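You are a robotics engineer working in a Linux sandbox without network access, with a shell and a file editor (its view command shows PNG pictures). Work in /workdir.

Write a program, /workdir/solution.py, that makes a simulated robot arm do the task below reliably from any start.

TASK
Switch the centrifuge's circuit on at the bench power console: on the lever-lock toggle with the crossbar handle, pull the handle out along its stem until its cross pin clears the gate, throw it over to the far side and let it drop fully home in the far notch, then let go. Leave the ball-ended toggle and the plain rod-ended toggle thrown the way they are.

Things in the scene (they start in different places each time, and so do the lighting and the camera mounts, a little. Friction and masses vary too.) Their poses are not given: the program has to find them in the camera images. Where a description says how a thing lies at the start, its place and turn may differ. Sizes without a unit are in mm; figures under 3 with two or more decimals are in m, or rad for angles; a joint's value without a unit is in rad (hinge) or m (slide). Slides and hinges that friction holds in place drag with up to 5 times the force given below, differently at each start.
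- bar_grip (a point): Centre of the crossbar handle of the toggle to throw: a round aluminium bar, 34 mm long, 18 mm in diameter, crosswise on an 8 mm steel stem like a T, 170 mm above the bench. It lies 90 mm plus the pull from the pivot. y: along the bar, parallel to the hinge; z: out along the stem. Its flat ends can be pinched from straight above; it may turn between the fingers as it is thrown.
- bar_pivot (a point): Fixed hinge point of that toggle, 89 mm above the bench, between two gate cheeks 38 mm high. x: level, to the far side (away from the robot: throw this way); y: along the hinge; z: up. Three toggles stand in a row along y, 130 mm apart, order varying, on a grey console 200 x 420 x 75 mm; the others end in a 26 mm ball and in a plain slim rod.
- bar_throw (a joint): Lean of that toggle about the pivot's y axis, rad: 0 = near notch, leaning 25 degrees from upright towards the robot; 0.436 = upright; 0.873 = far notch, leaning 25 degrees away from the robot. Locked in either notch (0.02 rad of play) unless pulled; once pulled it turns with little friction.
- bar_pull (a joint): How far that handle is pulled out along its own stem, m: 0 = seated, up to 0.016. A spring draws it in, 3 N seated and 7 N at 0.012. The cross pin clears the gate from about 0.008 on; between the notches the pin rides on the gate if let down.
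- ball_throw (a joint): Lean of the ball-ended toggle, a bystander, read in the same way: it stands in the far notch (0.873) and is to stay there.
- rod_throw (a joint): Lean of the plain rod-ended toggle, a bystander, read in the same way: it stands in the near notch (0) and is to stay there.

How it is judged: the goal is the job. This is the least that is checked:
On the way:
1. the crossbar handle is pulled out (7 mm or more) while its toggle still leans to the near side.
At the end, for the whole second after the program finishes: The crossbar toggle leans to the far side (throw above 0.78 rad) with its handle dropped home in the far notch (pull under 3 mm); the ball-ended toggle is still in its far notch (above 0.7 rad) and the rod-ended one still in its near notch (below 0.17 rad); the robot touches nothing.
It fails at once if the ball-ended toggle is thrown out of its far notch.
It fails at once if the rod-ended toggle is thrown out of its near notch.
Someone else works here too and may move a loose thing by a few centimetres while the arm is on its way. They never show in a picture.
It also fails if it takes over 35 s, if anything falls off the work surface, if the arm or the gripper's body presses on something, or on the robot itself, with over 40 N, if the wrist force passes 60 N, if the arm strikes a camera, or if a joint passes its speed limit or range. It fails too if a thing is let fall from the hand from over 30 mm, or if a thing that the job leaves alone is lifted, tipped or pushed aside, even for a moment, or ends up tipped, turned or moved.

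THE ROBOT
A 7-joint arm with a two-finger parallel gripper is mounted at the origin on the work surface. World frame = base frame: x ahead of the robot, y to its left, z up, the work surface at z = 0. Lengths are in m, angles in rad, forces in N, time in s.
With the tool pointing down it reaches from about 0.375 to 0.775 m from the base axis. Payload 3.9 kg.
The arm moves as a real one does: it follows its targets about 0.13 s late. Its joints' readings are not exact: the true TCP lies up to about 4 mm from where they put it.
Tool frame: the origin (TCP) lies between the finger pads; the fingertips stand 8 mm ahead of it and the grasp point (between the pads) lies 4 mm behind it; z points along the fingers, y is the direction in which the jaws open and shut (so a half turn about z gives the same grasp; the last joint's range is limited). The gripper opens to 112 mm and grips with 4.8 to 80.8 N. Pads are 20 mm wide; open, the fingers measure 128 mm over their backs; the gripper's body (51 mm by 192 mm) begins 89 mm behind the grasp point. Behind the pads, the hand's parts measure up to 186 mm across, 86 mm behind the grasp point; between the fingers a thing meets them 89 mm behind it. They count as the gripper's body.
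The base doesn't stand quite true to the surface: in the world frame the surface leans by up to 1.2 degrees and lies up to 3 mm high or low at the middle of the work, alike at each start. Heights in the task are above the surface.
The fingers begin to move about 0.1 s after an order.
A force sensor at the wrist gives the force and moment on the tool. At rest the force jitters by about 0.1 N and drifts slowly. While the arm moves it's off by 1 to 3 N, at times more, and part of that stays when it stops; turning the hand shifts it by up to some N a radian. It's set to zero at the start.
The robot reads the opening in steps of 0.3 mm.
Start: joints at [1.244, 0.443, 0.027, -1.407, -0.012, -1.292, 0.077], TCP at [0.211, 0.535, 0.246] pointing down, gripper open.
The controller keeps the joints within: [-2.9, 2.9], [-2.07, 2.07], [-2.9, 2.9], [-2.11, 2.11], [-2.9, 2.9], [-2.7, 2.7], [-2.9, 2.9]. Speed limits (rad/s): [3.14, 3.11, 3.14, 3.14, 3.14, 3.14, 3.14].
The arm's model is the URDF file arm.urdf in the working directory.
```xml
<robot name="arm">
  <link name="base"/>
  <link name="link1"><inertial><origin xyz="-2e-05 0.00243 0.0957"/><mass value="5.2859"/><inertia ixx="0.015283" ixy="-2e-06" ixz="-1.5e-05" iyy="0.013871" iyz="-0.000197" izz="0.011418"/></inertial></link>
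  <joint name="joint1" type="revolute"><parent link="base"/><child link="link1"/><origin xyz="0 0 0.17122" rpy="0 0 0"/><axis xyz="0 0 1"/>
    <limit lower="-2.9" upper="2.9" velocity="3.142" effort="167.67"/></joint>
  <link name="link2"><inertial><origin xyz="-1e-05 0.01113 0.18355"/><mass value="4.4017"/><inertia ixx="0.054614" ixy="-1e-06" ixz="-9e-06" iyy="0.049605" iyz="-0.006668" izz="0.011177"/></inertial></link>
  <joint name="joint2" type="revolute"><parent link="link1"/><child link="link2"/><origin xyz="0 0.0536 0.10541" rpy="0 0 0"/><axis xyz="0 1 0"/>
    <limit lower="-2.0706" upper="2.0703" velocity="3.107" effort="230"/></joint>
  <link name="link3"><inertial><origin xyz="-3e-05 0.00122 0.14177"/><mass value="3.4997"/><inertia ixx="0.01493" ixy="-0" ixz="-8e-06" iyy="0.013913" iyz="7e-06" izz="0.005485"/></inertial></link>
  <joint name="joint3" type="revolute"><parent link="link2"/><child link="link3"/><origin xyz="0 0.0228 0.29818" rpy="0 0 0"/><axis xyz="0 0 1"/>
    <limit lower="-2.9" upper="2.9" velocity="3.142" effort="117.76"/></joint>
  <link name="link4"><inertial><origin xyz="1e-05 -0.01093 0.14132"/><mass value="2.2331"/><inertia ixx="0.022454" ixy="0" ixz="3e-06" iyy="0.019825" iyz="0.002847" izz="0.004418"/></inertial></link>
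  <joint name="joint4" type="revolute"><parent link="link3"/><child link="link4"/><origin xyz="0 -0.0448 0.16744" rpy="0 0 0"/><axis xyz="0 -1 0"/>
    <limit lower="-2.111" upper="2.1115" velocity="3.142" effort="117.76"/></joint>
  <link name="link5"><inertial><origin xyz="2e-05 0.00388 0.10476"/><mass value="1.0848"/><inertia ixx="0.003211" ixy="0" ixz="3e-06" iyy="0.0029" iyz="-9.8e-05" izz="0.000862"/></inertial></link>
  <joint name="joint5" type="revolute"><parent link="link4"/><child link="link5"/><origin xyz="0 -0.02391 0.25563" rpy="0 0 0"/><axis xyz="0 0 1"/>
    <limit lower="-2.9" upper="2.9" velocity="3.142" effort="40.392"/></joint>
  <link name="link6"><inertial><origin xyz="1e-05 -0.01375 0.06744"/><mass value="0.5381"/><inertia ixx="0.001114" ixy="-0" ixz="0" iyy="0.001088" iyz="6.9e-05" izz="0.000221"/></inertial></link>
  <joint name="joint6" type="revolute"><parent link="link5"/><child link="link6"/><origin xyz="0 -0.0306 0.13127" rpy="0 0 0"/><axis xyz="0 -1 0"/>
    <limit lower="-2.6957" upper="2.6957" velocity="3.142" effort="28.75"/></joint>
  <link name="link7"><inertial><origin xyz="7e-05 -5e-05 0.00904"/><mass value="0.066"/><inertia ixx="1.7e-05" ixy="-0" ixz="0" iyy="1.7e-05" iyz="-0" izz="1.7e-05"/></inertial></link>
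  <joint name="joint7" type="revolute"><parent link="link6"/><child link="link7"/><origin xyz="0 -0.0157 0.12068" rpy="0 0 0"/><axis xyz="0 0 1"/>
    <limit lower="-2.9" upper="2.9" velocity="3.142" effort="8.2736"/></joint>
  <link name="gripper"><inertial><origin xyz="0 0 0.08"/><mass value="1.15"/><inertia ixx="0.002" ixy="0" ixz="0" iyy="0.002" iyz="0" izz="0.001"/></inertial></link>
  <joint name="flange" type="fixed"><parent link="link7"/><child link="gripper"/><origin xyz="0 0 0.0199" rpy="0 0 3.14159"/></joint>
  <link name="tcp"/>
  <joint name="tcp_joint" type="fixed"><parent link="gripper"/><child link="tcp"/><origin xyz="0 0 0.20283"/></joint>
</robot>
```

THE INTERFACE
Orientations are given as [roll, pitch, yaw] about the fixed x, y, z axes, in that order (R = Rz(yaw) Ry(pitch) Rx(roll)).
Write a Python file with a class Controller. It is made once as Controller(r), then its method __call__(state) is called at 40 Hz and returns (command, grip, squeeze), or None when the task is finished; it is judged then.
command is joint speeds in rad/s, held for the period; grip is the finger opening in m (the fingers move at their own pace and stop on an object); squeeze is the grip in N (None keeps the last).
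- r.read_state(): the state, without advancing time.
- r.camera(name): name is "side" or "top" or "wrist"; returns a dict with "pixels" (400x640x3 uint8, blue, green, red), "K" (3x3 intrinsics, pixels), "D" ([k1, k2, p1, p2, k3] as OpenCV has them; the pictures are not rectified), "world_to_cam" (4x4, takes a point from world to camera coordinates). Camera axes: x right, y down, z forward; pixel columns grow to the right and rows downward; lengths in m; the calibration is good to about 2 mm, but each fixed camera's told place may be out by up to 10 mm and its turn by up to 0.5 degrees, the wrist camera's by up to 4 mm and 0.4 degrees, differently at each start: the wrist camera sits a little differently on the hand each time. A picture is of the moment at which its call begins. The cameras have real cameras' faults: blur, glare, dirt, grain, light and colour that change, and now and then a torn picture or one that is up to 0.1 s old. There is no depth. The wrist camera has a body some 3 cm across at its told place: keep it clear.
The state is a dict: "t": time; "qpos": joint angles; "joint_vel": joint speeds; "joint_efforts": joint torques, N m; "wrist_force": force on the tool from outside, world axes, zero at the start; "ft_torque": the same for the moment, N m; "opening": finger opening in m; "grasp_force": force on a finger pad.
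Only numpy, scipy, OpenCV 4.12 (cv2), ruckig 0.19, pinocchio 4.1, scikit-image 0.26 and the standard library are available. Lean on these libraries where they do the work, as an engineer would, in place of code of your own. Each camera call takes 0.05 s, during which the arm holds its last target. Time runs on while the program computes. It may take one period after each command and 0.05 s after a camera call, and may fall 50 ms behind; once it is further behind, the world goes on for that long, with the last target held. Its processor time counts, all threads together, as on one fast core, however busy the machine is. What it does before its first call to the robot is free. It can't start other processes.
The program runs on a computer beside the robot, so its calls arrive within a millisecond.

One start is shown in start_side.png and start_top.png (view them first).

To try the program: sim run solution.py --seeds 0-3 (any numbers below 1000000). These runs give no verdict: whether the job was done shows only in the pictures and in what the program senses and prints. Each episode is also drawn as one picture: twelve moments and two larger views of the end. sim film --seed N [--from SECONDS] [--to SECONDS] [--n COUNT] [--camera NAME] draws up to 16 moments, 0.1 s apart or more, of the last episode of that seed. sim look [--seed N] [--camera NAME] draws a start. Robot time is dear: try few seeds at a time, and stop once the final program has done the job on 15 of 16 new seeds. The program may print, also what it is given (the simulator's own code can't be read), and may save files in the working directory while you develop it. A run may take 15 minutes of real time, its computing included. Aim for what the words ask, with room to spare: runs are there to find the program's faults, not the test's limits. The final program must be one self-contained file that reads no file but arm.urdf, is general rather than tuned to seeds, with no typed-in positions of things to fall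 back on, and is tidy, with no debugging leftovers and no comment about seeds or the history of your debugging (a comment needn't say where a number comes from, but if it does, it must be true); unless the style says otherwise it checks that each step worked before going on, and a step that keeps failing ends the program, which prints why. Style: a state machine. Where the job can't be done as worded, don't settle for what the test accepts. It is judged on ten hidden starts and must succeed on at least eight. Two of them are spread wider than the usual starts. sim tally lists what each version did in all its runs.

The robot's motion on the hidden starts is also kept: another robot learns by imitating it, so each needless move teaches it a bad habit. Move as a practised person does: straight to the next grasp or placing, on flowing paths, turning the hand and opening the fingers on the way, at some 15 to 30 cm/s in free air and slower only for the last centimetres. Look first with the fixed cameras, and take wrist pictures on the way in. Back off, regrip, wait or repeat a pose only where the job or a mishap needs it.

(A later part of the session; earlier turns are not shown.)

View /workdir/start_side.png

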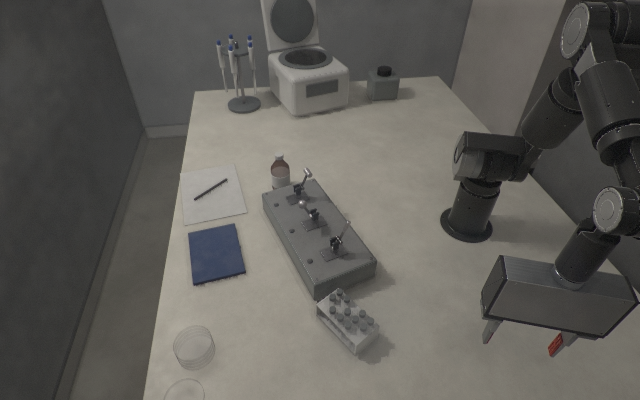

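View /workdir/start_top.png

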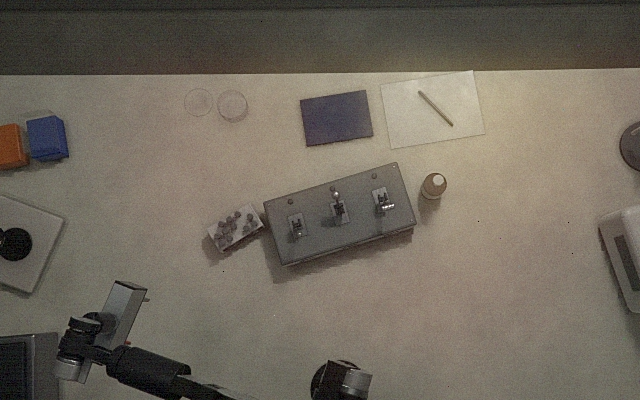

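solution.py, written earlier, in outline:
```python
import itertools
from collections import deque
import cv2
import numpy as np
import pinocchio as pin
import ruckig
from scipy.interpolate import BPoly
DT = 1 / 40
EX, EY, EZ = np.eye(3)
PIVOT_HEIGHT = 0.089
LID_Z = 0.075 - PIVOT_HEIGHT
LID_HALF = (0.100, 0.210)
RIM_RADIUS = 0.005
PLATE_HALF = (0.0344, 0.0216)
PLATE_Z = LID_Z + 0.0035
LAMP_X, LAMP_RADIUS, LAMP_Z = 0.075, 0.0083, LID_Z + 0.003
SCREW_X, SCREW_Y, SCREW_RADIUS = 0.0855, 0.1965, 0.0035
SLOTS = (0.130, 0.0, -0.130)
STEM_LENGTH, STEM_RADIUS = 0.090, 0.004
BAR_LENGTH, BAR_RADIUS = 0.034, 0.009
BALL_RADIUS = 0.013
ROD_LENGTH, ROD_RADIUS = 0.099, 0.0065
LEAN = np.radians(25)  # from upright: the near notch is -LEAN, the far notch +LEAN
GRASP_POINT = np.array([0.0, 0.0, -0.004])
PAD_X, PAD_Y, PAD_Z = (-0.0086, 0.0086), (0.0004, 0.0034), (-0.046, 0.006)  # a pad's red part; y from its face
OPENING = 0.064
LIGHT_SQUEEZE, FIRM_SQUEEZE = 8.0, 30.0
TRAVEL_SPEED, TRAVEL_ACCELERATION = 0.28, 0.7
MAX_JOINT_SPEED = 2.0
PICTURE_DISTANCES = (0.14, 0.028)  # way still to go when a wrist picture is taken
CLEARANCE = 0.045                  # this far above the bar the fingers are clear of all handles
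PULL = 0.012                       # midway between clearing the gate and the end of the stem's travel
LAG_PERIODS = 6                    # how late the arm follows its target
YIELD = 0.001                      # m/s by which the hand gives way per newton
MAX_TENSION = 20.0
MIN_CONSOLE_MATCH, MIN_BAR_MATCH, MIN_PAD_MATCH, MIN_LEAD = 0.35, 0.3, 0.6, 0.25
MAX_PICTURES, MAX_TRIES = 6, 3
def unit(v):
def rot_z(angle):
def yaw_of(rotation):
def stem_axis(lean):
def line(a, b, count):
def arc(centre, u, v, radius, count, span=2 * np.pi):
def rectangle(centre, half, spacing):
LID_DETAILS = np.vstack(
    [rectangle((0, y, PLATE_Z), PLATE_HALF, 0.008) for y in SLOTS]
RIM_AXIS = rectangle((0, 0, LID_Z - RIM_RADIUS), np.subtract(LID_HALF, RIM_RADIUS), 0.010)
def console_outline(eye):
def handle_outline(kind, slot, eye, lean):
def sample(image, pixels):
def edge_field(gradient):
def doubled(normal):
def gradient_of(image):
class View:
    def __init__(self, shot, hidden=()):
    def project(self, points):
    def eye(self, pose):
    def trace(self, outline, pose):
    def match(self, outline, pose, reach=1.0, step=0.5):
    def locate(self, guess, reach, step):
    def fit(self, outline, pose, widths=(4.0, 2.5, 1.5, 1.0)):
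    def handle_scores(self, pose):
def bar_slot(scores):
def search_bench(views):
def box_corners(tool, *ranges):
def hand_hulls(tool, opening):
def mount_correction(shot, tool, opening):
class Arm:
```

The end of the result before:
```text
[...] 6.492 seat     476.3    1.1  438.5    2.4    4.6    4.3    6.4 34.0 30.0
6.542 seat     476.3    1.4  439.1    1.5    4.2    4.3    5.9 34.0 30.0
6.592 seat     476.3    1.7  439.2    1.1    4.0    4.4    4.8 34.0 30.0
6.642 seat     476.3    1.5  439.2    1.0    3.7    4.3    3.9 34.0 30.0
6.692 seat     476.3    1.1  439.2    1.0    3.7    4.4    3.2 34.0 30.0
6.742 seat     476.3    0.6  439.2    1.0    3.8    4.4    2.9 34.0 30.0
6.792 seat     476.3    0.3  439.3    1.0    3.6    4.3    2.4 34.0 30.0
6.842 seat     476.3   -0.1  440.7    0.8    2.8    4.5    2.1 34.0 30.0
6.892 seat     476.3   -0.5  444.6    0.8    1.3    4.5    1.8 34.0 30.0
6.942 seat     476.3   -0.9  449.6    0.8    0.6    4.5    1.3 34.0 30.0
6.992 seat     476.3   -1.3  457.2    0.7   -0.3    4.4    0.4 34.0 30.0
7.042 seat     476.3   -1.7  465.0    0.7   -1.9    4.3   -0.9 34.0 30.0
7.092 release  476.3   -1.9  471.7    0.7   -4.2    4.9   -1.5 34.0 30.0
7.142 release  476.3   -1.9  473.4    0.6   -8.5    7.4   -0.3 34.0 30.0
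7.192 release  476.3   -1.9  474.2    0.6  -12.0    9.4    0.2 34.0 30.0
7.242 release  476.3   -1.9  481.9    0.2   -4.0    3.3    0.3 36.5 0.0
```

```bash
cd /workdir; cat > dev/end.py <<'E'
import sys,pickle;sys.path.insert(0,'.')
from solution import *
np.set_printoptions(precision=2,suppress=True,linewidth=200)
A=Arm();ims=[]
for s in sys.argv[1:]:
    log,pics,mount,con,slot=pickle.load(open(f'data/r{s}.pkl','rb'))
    _,st,c,_=pics[-1];v=View({**c,'world_to_cam':mount@c['world_to_cam']},hand_hulls(A.tool(st['qpos']),st['opening']))
    p,m=v.locate(pin.SE3(con),40,2);o=handle_outline('bar',slot,v.eye(p),LEAN)
    print(s,round(m,2),(p.translation-con[:3,3])*1e3,v.match(o,p,5),np.array([v.match(handle_outline('bar',slot,v.eye(p),LEAN+d),p)[0] for d in np.arange(-.06,.061,.01)]))
    z=4;im=c['pixels'];im=cv2.resize(np.clip(im*(120/im[:290].mean()),0,255).astype(np.uint8),None,fx=z,fy=z,interpolation=cv2.INTER_CUBIC)
    for u in (v.trace(np.vstack([o,console_outline(v.eye(p))]),p)[0]+.5)*z: cv2.circle(im,(int(u[0]),int(u[1])),1,(0,255,0),-1)
    ims.append(im[560:1240,400:2200] if len(sys.argv)<4 else im[780:1220,970:1420])
if len(ims)>2:
    ims+=[ims[0]*0]*(-len(ims)%4);ims=[np.hstack(ims[i:i+4]) for i in range(0,len(ims),4)]
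cv2.imwrite('pics/w.png',np.vstack(ims))
E
python3 dev/end.py 0
```

View /workdir/pics/w.png

View /workdir/pics/film_18_0.png

```text
0 0.75 [-0.24 -0.32 -0.39] (0.621920108795166, array([-0.5, -3. ], dtype=float32)) [0.15 0.13 0.08 0.12 0.21 0.19 0.23 0.51 0.6  0.6  0.59 0.47 0.35]
```

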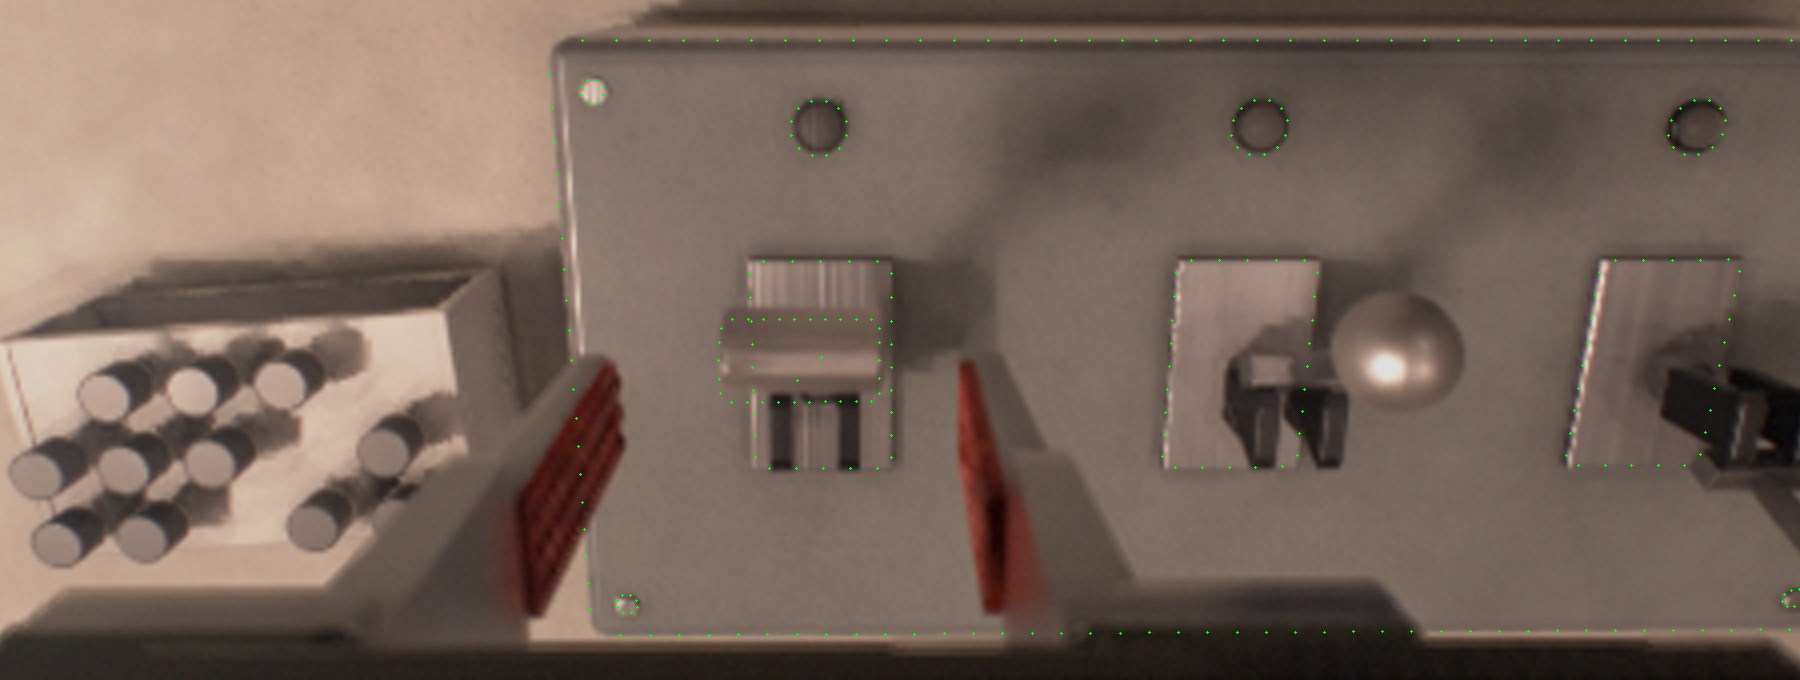

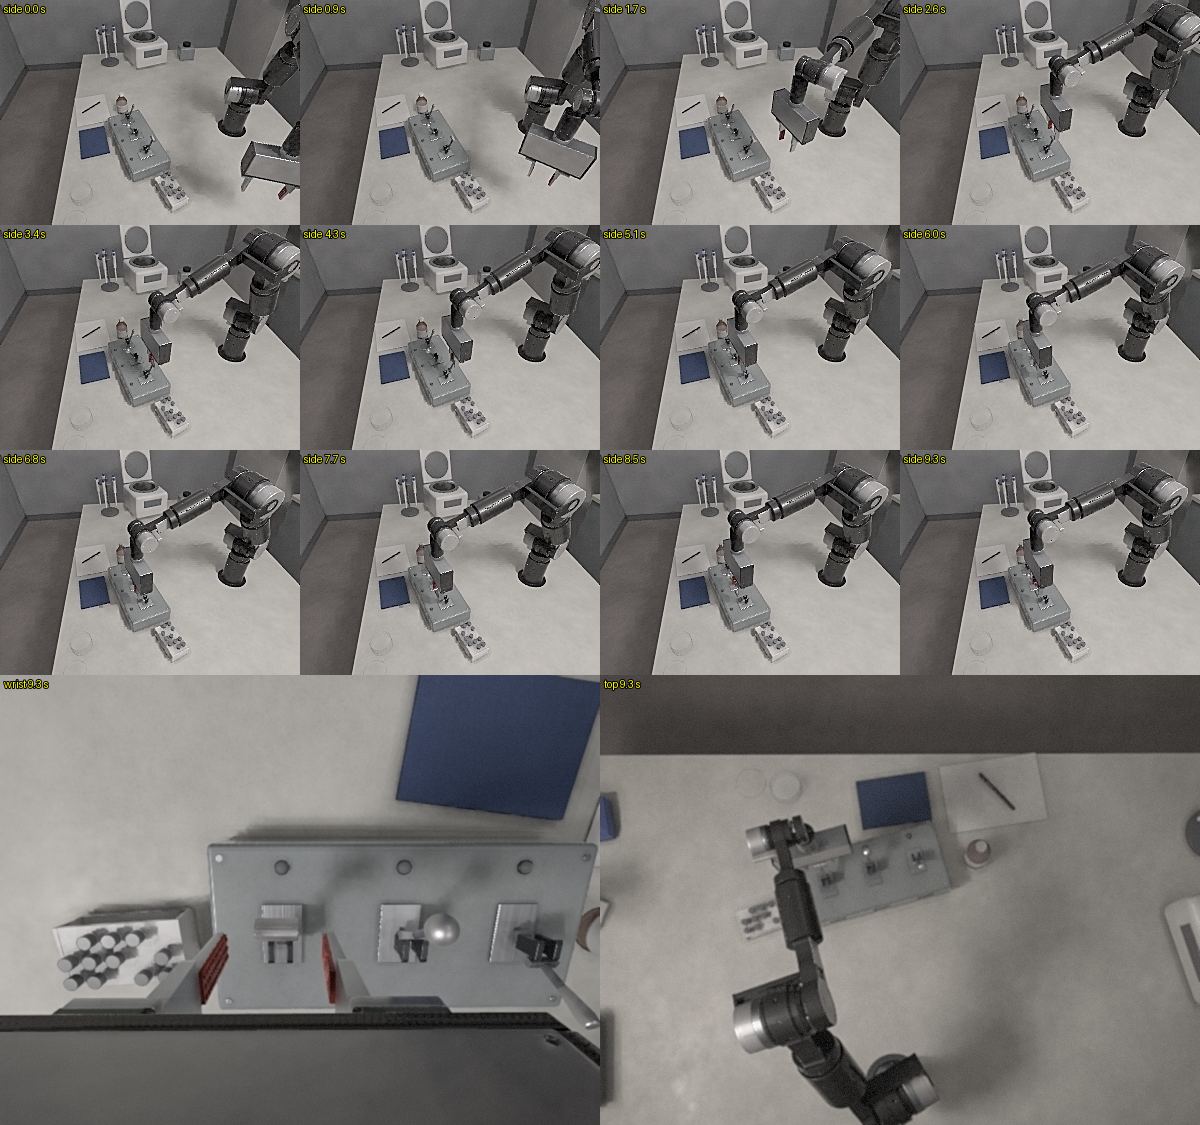

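```bash
cd /workdir; cat > dev/j.py <<'E'
import sys,pickle;sys.path.insert(0,'.')
from solution import *
np.set_printoptions(precision=1,suppress=True,linewidth=200)
log=pickle.load(open('data/r0.pkl','rb'))[0];A=Arm()
t=np.array([l['st']['t'] for l in log]);Q=np.array([l['q'] for l in log]);M=np.array([l['st']['qpos'] for l in log])
for i in range(6,len(log),3):
    if t[i]>3.3:
        l=log[i];J=pin.computeFrameJacobian(A.model,A.data,M[i],A.tcp,pin.LOCAL_WORLD_ALIGNED)
        print(f'{t[i]:.2f}',(Q[i-6]-M[i])*1e3,(Q[i-6]-Q[i-7])*4e3,J[:3].T@l['st']['wrist_force'],(A.tool(Q[i-6]).translation-A.tool(M[i]).translation)@rot_z(.275)*1e3)
E
python3 dev/j.py
```

```text
3.34 [ 0.7  0.5  0.2 -0.8  0.2  0.3 -0.1] [ 0.1 -0.4 -0.1 -0.  -0.1 -0.4  0.1] [-0.3 -0.1 -0.3  0.2 -0.2  0.1 -0. ] [-0.4  0.5 -0.6]
3.42 [ 0.7  0.3  0.2 -0.9  0.2 -0.  -0. ] [ 0.  -0.2 -0.  -0.  -0.  -0.1  0. ] [-0.3 -0.1 -0.3  0.2 -0.2  0.1  0. ] [-0.5  0.5 -0.5]
3.49 [ 0.7  0.3  0.2 -0.9  0.1 -0.1 -0. ] [ 0. -0. -0. -0. -0. -0.  0.] [-0.2 -0.1 -0.2  0.2 -0.1  0.1  0. ] [-0.5  0.5 -0.5]
3.57 [ 0.7  0.3  0.2 -0.9 -0.1 -0.1 -0. ] [ 0. -0. -0. -0. -0. -0.  0.] [-0.1 -0.3 -0.2  0.2 -0.1  0.  -0. ] [-0.5  0.4 -0.5]
3.64 [ 0.7  0.4  0.2 -0.9 -0.1  0.  -0. ] [-0.   0.1  0.   0.   0.   0.1 -0. ] [-0.2 -0.3 -0.2  0.2 -0.1  0.  -0. ] [-0.5  0.4 -0.5]
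3.72 [ 0.7  0.4  0.2 -0.9 -0.1  0.1 -0.1] [-0.   0.1  0.   0.   0.   0.1 -0. ] [-0.  -0.3 -0.1  0.2 -0.   0.  -0. ] [-0.5  0.4 -0.5]
3.79 [ 0.8 -0.   0.1 -0.9 -0.2 -0.4  0. ] [ 0.4 -1.2 -0.3 -0.1 -0.3 -1.1  0.2] [-0.1 -0.3 -0.2  0.3 -0.1  0.   0. ] [-0.6  0.4 -0.3]
3.87 [ 1.5 -2.3 -0.5 -1.  -0.7 -2.4  0.5] [ 1.3 -3.9 -1.  -0.2 -0.9 -3.7  0.7] [-0.1 -0.3 -0.2  0.2 -0.1  0.  -0. ] [-1.2  0.4  0.9]
3.94 [ 2.8 -5.5 -1.5 -0.8 -1.5 -5.8  1.2] [ 1.9 -5.8 -1.5 -0.3 -1.3 -5.5  1.1] [-0.4  1.9  0.2  0.1 -0.   1.   0. ] [-1.9  0.4  2.9]
4.02 [ 3.6 -5.9 -2.6 -0.5 -1.9 -6.3  1.2] [ 2.2 -6.8 -1.7 -0.3 -1.5 -6.5  1.3] [-3.4  1.9 -2.7  0.3 -1.8  1.4  0. ] [-2.   0.1  3.3]
4.09 [ 4.  -5.1 -3.6 -0.4 -0.8 -5.8  1.1] [ 2.4 -7.5 -1.9 -0.2 -1.7 -7.2  1.5] [-3.9  2.6 -3.1 -0.4 -2.   1.3 -0. ] [-1.9  0.1  3. ]
4.17 [ 4.3 -4.9 -3.7 -0.2 -1.3 -6.3  1.5] [ 1.5 -5.6 -1.4 -0.1 -1.3 -5.4  0.8] [-3.8  3.2 -2.9 -0.9 -1.9  1.2 -0. ] [-2.   0.1  3. ]
4.24 [ 4.2 -4.6 -3.8 -0.  -1.6 -6.5  1.4] [ 0.  -2.4 -0.7 -0.1 -0.5 -2.3 -0.3] [-3.5  3.3 -2.5 -0.7 -1.7  1.4 -0. ] [-2.  -0.1  2.9]
4.32 [ 3.9 -4.5 -4.  -0.1 -1.8 -6.3  1. ] [-0.5 -0.9 -0.3 -0.1 -0.2 -0.8 -0.7] [-3.3  3.5 -2.2 -0.5 -1.6  1.6 -0. ] [-2.  -0.4  2.9]
4.39 [ 3.3 -4.5 -4.   0.6 -1.8 -6.4  0.5] [-1.2  0.5  0.2  2.1 -0.1 -1.6 -0.6] [-3.2  3.1 -2.2  0.2 -1.5  2.   0. ] [-1.6 -0.7  3.1]
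4.47 [ 1.4 -2.6 -3.1  3.3 -1.5 -5.7  0.1] [-3.5  3.8  1.7 10.2 -0.3 -6.2 -0.4] [-3.7  4.3 -2.5 -1.2 -1.8  1.5  0. ] [-0.1 -1.   2.9]
4.54 [-1.7  1.4 -1.   5.  -1.6 -0.2  0. ] [ -6.5   8.2   3.6  20.6  -0.5 -12.   -0.2] [-1.6  5.5 -0.5 -3.8 -0.5 -0.1 -0. ] [ 2.4 -1.6  1.1]
4.62 [-3.3  3.   0.6  4.6 -2.   1.6 -0.1] [ -9.9  13.5   5.8  30.9  -0.6 -16.8  -0.2] [-1.3  6.  -0.1 -4.3 -0.3 -0.2 -0. ] [ 2.8 -1.8 -0. ]
4.69 [-3.9  3.3  0.9  4.4 -2.3  1.3 -0.2] [-12.5  19.3   7.8  38.5  -0.4 -18.5   0. ] [-1.7  5.1 -0.8 -4.3 -0.6 -0.7  0. ] [ 2.5 -2.2 -0.3]
4.77 [-4.1  3.6  1.1  5.5 -2.5  1.3  0.1] [-12.8  21.9   8.6  39.7  -0.2 -17.    0.5] [-1.8  5.2 -0.9 -4.8 -0.6 -1.   0. ] [ 3.1 -2.2 -0.1]
4.84 [-4.1  3.5  1.2  6.1 -2.7  1.9  0.5] [-12.6  22.6   8.7  38.7  -0.3 -15.2   0.5] [-1.6  4.9 -0.7 -4.6 -0.5 -1.1  0. ] [ 3.5 -2.2  0.1]
4.92 [-4.1  3.4  1.3  6.3 -3.   2.4  1. ] [-12.3  23.1   8.7  38.   -0.4 -14.    0.7] [-1.6  4.5 -0.9 -4.4 -0.6 -1.2 -0. ] [ 3.8 -2.2  0.2]
4.99 [-4.   3.3  1.4  6.4 -3.3  2.9  1.7] [-11.9  23.5   8.8  37.3  -0.6 -12.8   1. ] [-2.   4.3 -1.3 -4.4 -0.8 -1.3 -0. ] [ 4.  -2.3  0.3]
5.07 [-4.   3.4  1.6  6.6 -3.8  3.3  1.8] [-11.6  24.    8.8  36.5  -0.7 -11.5   1.2] [-2.2  4.6 -1.5 -5.  -0.9 -1.6  0. ] [ 4.2 -2.3  0.3]
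5.14 [-4.2  3.9  1.8  7.5 -3.6  3.3  1.9] [-10.9  23.6   8.4  34.2  -0.8  -9.7   1.2] [-1.7  4.7 -1.1 -5.5 -0.6 -2.1  0. ] [ 4.6 -2.3  0.2]
5.22 [-4.5  4.4  1.9  8.6 -3.6  3.3  1.9] [-8.7 19.5  6.8 27.1 -0.7 -6.9  1. ] [-2.   3.6 -1.4 -4.4 -0.8 -1.7 -0. ] [ 5.  -2.3  0.3]
5.29 [-4.5  4.4  2.   9.  -3.8  3.6  2. ] [-5.7 13.4  4.7 18.4 -0.6 -4.4  0.8] [-1.7  3.7 -1.2 -4.6 -0.7 -1.8  0. ] [ 5.3 -2.3  0.4]
5.37 [-4.5  4.4  2.   9.2 -3.9  3.9  2.1] [-3.3  7.2  2.5 10.4 -0.4 -2.9  0.4] [-1.4  3.7 -0.9 -4.7 -0.5 -2.  -0. ] [ 5.5 -2.4  0.5]
5.44 [-4.4  4.   1.9  9.  -4.   4.2  2. ] [-0.9  1.3  0.6  3.2 -0.2 -1.7  0.1] [-1.3  3.7 -0.9 -4.9 -0.5 -2.1  0. ] [ 5.5 -2.4  0.6]
5.52 [-4.2  3.3  1.7  8.  -4.   4.5  2. ] [ 0.3 -1.5 -0.3 -0.3 -0.1 -1.2  0.1] [-1.5  3.8 -1.  -5.  -0.6 -2.1  0. ] [ 5.2 -2.4  0.8]
5.59 [-4.   2.5  1.5  7.  -3.9  4.5  1.9] [ 0.  -0.5 -0.   0.7 -0.1 -1.1  0.1] [-1.4  4.1 -0.9 -5.1 -0.5 -2.2  0. ] [ 4.8 -2.5  0.9]
5.67 [-4.5  3.4  1.9  7.3 -3.8  4.9  2. ] [-0.8  1.7  0.7  3.  -0.2 -1.2  0.2] [-1.6  3.9 -1.1 -5.1 -0.6 -2.2 -0. ] [ 5.  -2.5  0.4]
5.74 [-4.6  4.5  2.2  8.  -3.8  5.1  1.9] [-0.5  1.1  0.4  2.  -0.1 -0.8  0.1] [-1.1  3.9 -0.7 -5.1 -0.4 -2.3 -0. ] [ 5.3 -2.4 -0. ]
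5.82 [-4.4  4.6  1.8  7.9 -3.8  5.   1.9] [-0.1  0.   0.   0.1 -0.  -0.1 -0. ] [-1.7  4.2 -1.1 -5.2 -0.6 -2.1  0. ] [ 5.2 -2.5 -0.1]
5.89 [-4.2  4.6  1.7  7.7 -3.8  5.2  1.9] [ 0.1 -0.  -0.  -0.3  0.   0.3 -0. ] [-1.4  4.1 -0.9 -5.3 -0.5 -2.3 -0. ] [ 5.2 -2.5 -0.2]
5.97 [-4.2  4.6  1.6  7.4 -3.8  5.4  1.8] [-0.  -0.  -0.1 -0.5  0.1  0.4 -0.1] [-1.5  4.  -1.  -5.2 -0.6 -2.2  0. ] [ 5.1 -2.5 -0.3]
6.04 [-4.2  4.5  1.6  7.  -3.7  5.8  1.7] [ 0.1 -0.  -0.1 -0.5  0.1  0.4 -0.1] [-1.5  4.1 -1.  -5.2 -0.5 -2.2  0. ] [ 5.1 -2.5 -0.4]
6.12 [-4.1  4.5  1.5  6.2 -3.6  6.5  1.6] [ 0.3 -0.1 -0.2 -1.6  0.2  1.5 -0.2] [-1.5  4.1 -0.9 -5.2 -0.5 -2.2 -0. ] [ 4.9 -2.5 -0.6]
6.19 [-3.5  4.3  1.1  3.2 -3.3  9.3  1.3] [ 1.  -0.3 -0.7 -5.8  0.7  5.3 -0.7] [-1.4  3.7 -0.9 -4.7 -0.5 -2.   0. ] [ 4.5 -2.5 -1.6]
6.27 [-2.5  3.9  0.3  1.1 -2.7 10.8  0.5] [ 1.6 -0.6 -1.2 -9.9  1.2  9.1 -1.1] [ 0.5  3.3  0.7 -4.6  0.4 -2.2 -0. ] [ 4.  -2.3 -2. ]
6.34 [-1.2  3.5 -0.9  0.2 -2.2 10.7 -0.5] [  1.9  -0.6  -1.3 -11.7   1.4  10.8  -1.3] [ 3.2  2.6  3.  -3.5  1.8 -1.9 -0. ] [ 3.5 -2.1 -1.9]
6.42 [ 0.2  3.1 -1.9 -0.8 -2.6 11.5 -1.5] [  1.9  -0.5  -1.3 -11.8   1.4  10.9  -1.3] [ 3.8  2.1  3.5 -3.3  2.1 -2.   0. ] [ 3.3 -1.9 -1.9]
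6.49 [ 1.5  2.8 -2.7 -1.9 -2.8 12.3 -1.8] [ 1.7 -0.3 -0.9 -8.4  1.   7.8 -0.6] [ 3.9  1.7  3.6 -2.8  2.1 -1.8  0. ] [ 2.9 -1.7 -2. ]
6.57 [ 1.9  2.7 -3.  -2.3 -2.4 12.5 -1.6] [ 1.  -0.1 -0.3 -2.7  0.3  2.6  0.3] [ 2.7  1.5  2.4 -2.9  1.5 -1.9 -0. ] [ 2.8 -1.6 -2. ]
6.64 [ 2.1  2.7 -3.  -1.8 -2.4 12.  -1.1] [ 0.6  0.1  0.1  0.8 -0.1 -0.7  0.8] [ 1.9  1.2  1.7 -2.7  1.  -1.8 -0. ] [ 2.9 -1.3 -1.9]
6.72 [ 2.3  2.8 -2.8 -0.8 -2.5 11.  -0.5] [ 0.3  0.1  0.2  1.3 -0.2 -1.2  0.7] [ 1.6  1.4  1.4 -2.9  0.9 -1.8 -0. ] [ 3.  -1.1 -1.6]
6.79 [ 2.5  2.8 -2.8 -0.8 -2.4 11.  -0.3] [ 0.5 -0.  -0.1 -1.1  0.1  1.1  0.2] [ 1.2  1.   1.  -2.6  0.7 -1.8  0. ] [ 3.  -1.  -1.6]
6.87 [ 2.7  2.8 -2.9 -1.4 -2.2 10.6 -0.3] [ 0.5 -0.1 -0.2 -2.2  0.3  2.  -0.1] [ 1.  -0.3  0.6 -1.5  0.5 -1.5 -0. ] [ 2.6 -0.9 -1.8]
6.94 [ 2.8  2.7 -3.  -1.8 -2.   8.9 -0.3] [ 0.3 -0.  -0.2 -1.4  0.2  1.3 -0.1] [ 0.5 -0.7  0.  -1.1  0.2 -1.3 -0. ] [ 1.8 -0.8 -1.9]
7.02 [ 2.6  2.7 -3.1 -1.8 -1.7  5.5 -0.5] [ 0.4 -0.1 -0.3 -2.3  0.3  2.2 -0.3] [-0.8 -1.9 -1.3 -0.2 -0.6 -1.   0. ] [ 0.6 -0.9 -1.9]
7.09 [ 2.3  2.7 -3.  -2.2 -1.4  2.6 -0.7] [ 0.4 -0.1 -0.3 -2.7  0.3  2.6 -0.3] [-0.9 -4.6 -1.9  1.6 -0.8 -0.8 -0. ] [-0.6 -1.  -2. ]
7.17 [ 1.7  2.7 -2.4 -3.5 -1.2  2.8 -0.9] [ 0.5 -0.1 -0.3 -3.2  0.4  3.  -0.4] [-0.1 -9.2 -2.1  4.1 -0.7 -0.9 -0. ] [-1.1 -1.  -2.6]
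7.24 [ 1.5  2.5 -2.4 -3.6 -1.   0.6 -0.6] [-0.  0.  0.  0.  0.  0. -0.] [ 0.1 -0.   0.2  0.3  0.1  0.2  0. ] [-1.9 -1.1 -2.5]
7.32 [ 1.2  2.5 -2.3 -2.  -1.  -0.6 -0.4] [ 0.  0. -0. -0.  0.  0.  0.] [-0.5 -0.  -0.4  0.1 -0.3  0.1  0. ] [-1.5 -1.1 -1.9]
7.39 [ 0.9  2.5 -2.4 -1.5 -1.  -0.6 -0.3] [-0. -0.  0. -0.  0.  0. -0.] [-0.3 -0.  -0.2  0.1 -0.1  0.1  0. ] [-1.2 -1.3 -1.7]
7.47 [ 0.6  2.2 -2.  -1.  -1.1 -1.4 -0.2] [-0.  -0.9 -0.1  1.4 -0.3 -2.3  0.3] [-0.3 -0.1 -0.3  0.1 -0.2  0.1  0. ] [-1.2 -1.3 -1.4]
7.54 [ 0.4 -0.2 -1.1  2.  -1.4 -2.   0.4] [ -0.1  -4.4  -0.2   6.8  -1.4 -11.1   1.2] [ 0.   0.6  0.2 -0.1  0.1  0.2  0. ] [ 0.3 -0.7  1. ]
7.62 [ 0.2 -4.8 -0.6  2.6 -0.6  0.6  1.9] [ -0.4  -8.6  -0.3  13.9  -2.9 -22.1   2.4] [-0.3  0.9 -0.1 -0.5 -0.1  0.1  0. ] [ 1.9 -0.1  4. ]
7.69 [-0.3 -6.3 -0.5  1.4 -0.4  0.5  1.3] [ -0.7 -10.7  -0.2  18.8  -3.7 -29.    3.2] [-0.   0.3  0.1 -0.1  0.   0.   0. ] [ 1.4 -0.3  4.5]
7.77 [-0.9 -4.8 -0.2  0.5 -0.3 -0.7  1.1] [ -0.9 -10.1   0.1  19.6  -3.6 -29.1   3.1] [-0.  -0.2 -0.1  0.2 -0.   0.1  0. ] [ 0.4 -0.7  3.2]
7.84 [-1.6 -2.5  0.1  0.5 -0.3 -2.4  1.1] [ -0.9  -7.3   0.3  15.5  -2.7 -22.4   2.4] [-0.2 -0.6 -0.3  0.6 -0.2  0.2 -0. ] [-0.4 -1.   1.7]
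7.92 [-2.1 -0.7  0.3  0.7 -0.4 -3.2  1. ] [ -0.5  -3.5   0.2   7.8  -1.3 -11.1   1.2] [ 0.3 -0.7  0.1  0.7  0.1  0.2  0. ] [-0.7 -1.2  0.7]
8.04 [-2.2  0.5  0.3 -0.1 -0.1 -1.   0.5] [-0.1 -0.7  0.   1.6 -0.3 -2.2  0.2] [-0.2  0.  -0.1  0.1 -0.1  0.1  0. ] [-0.3 -1.3 -0.4]
```

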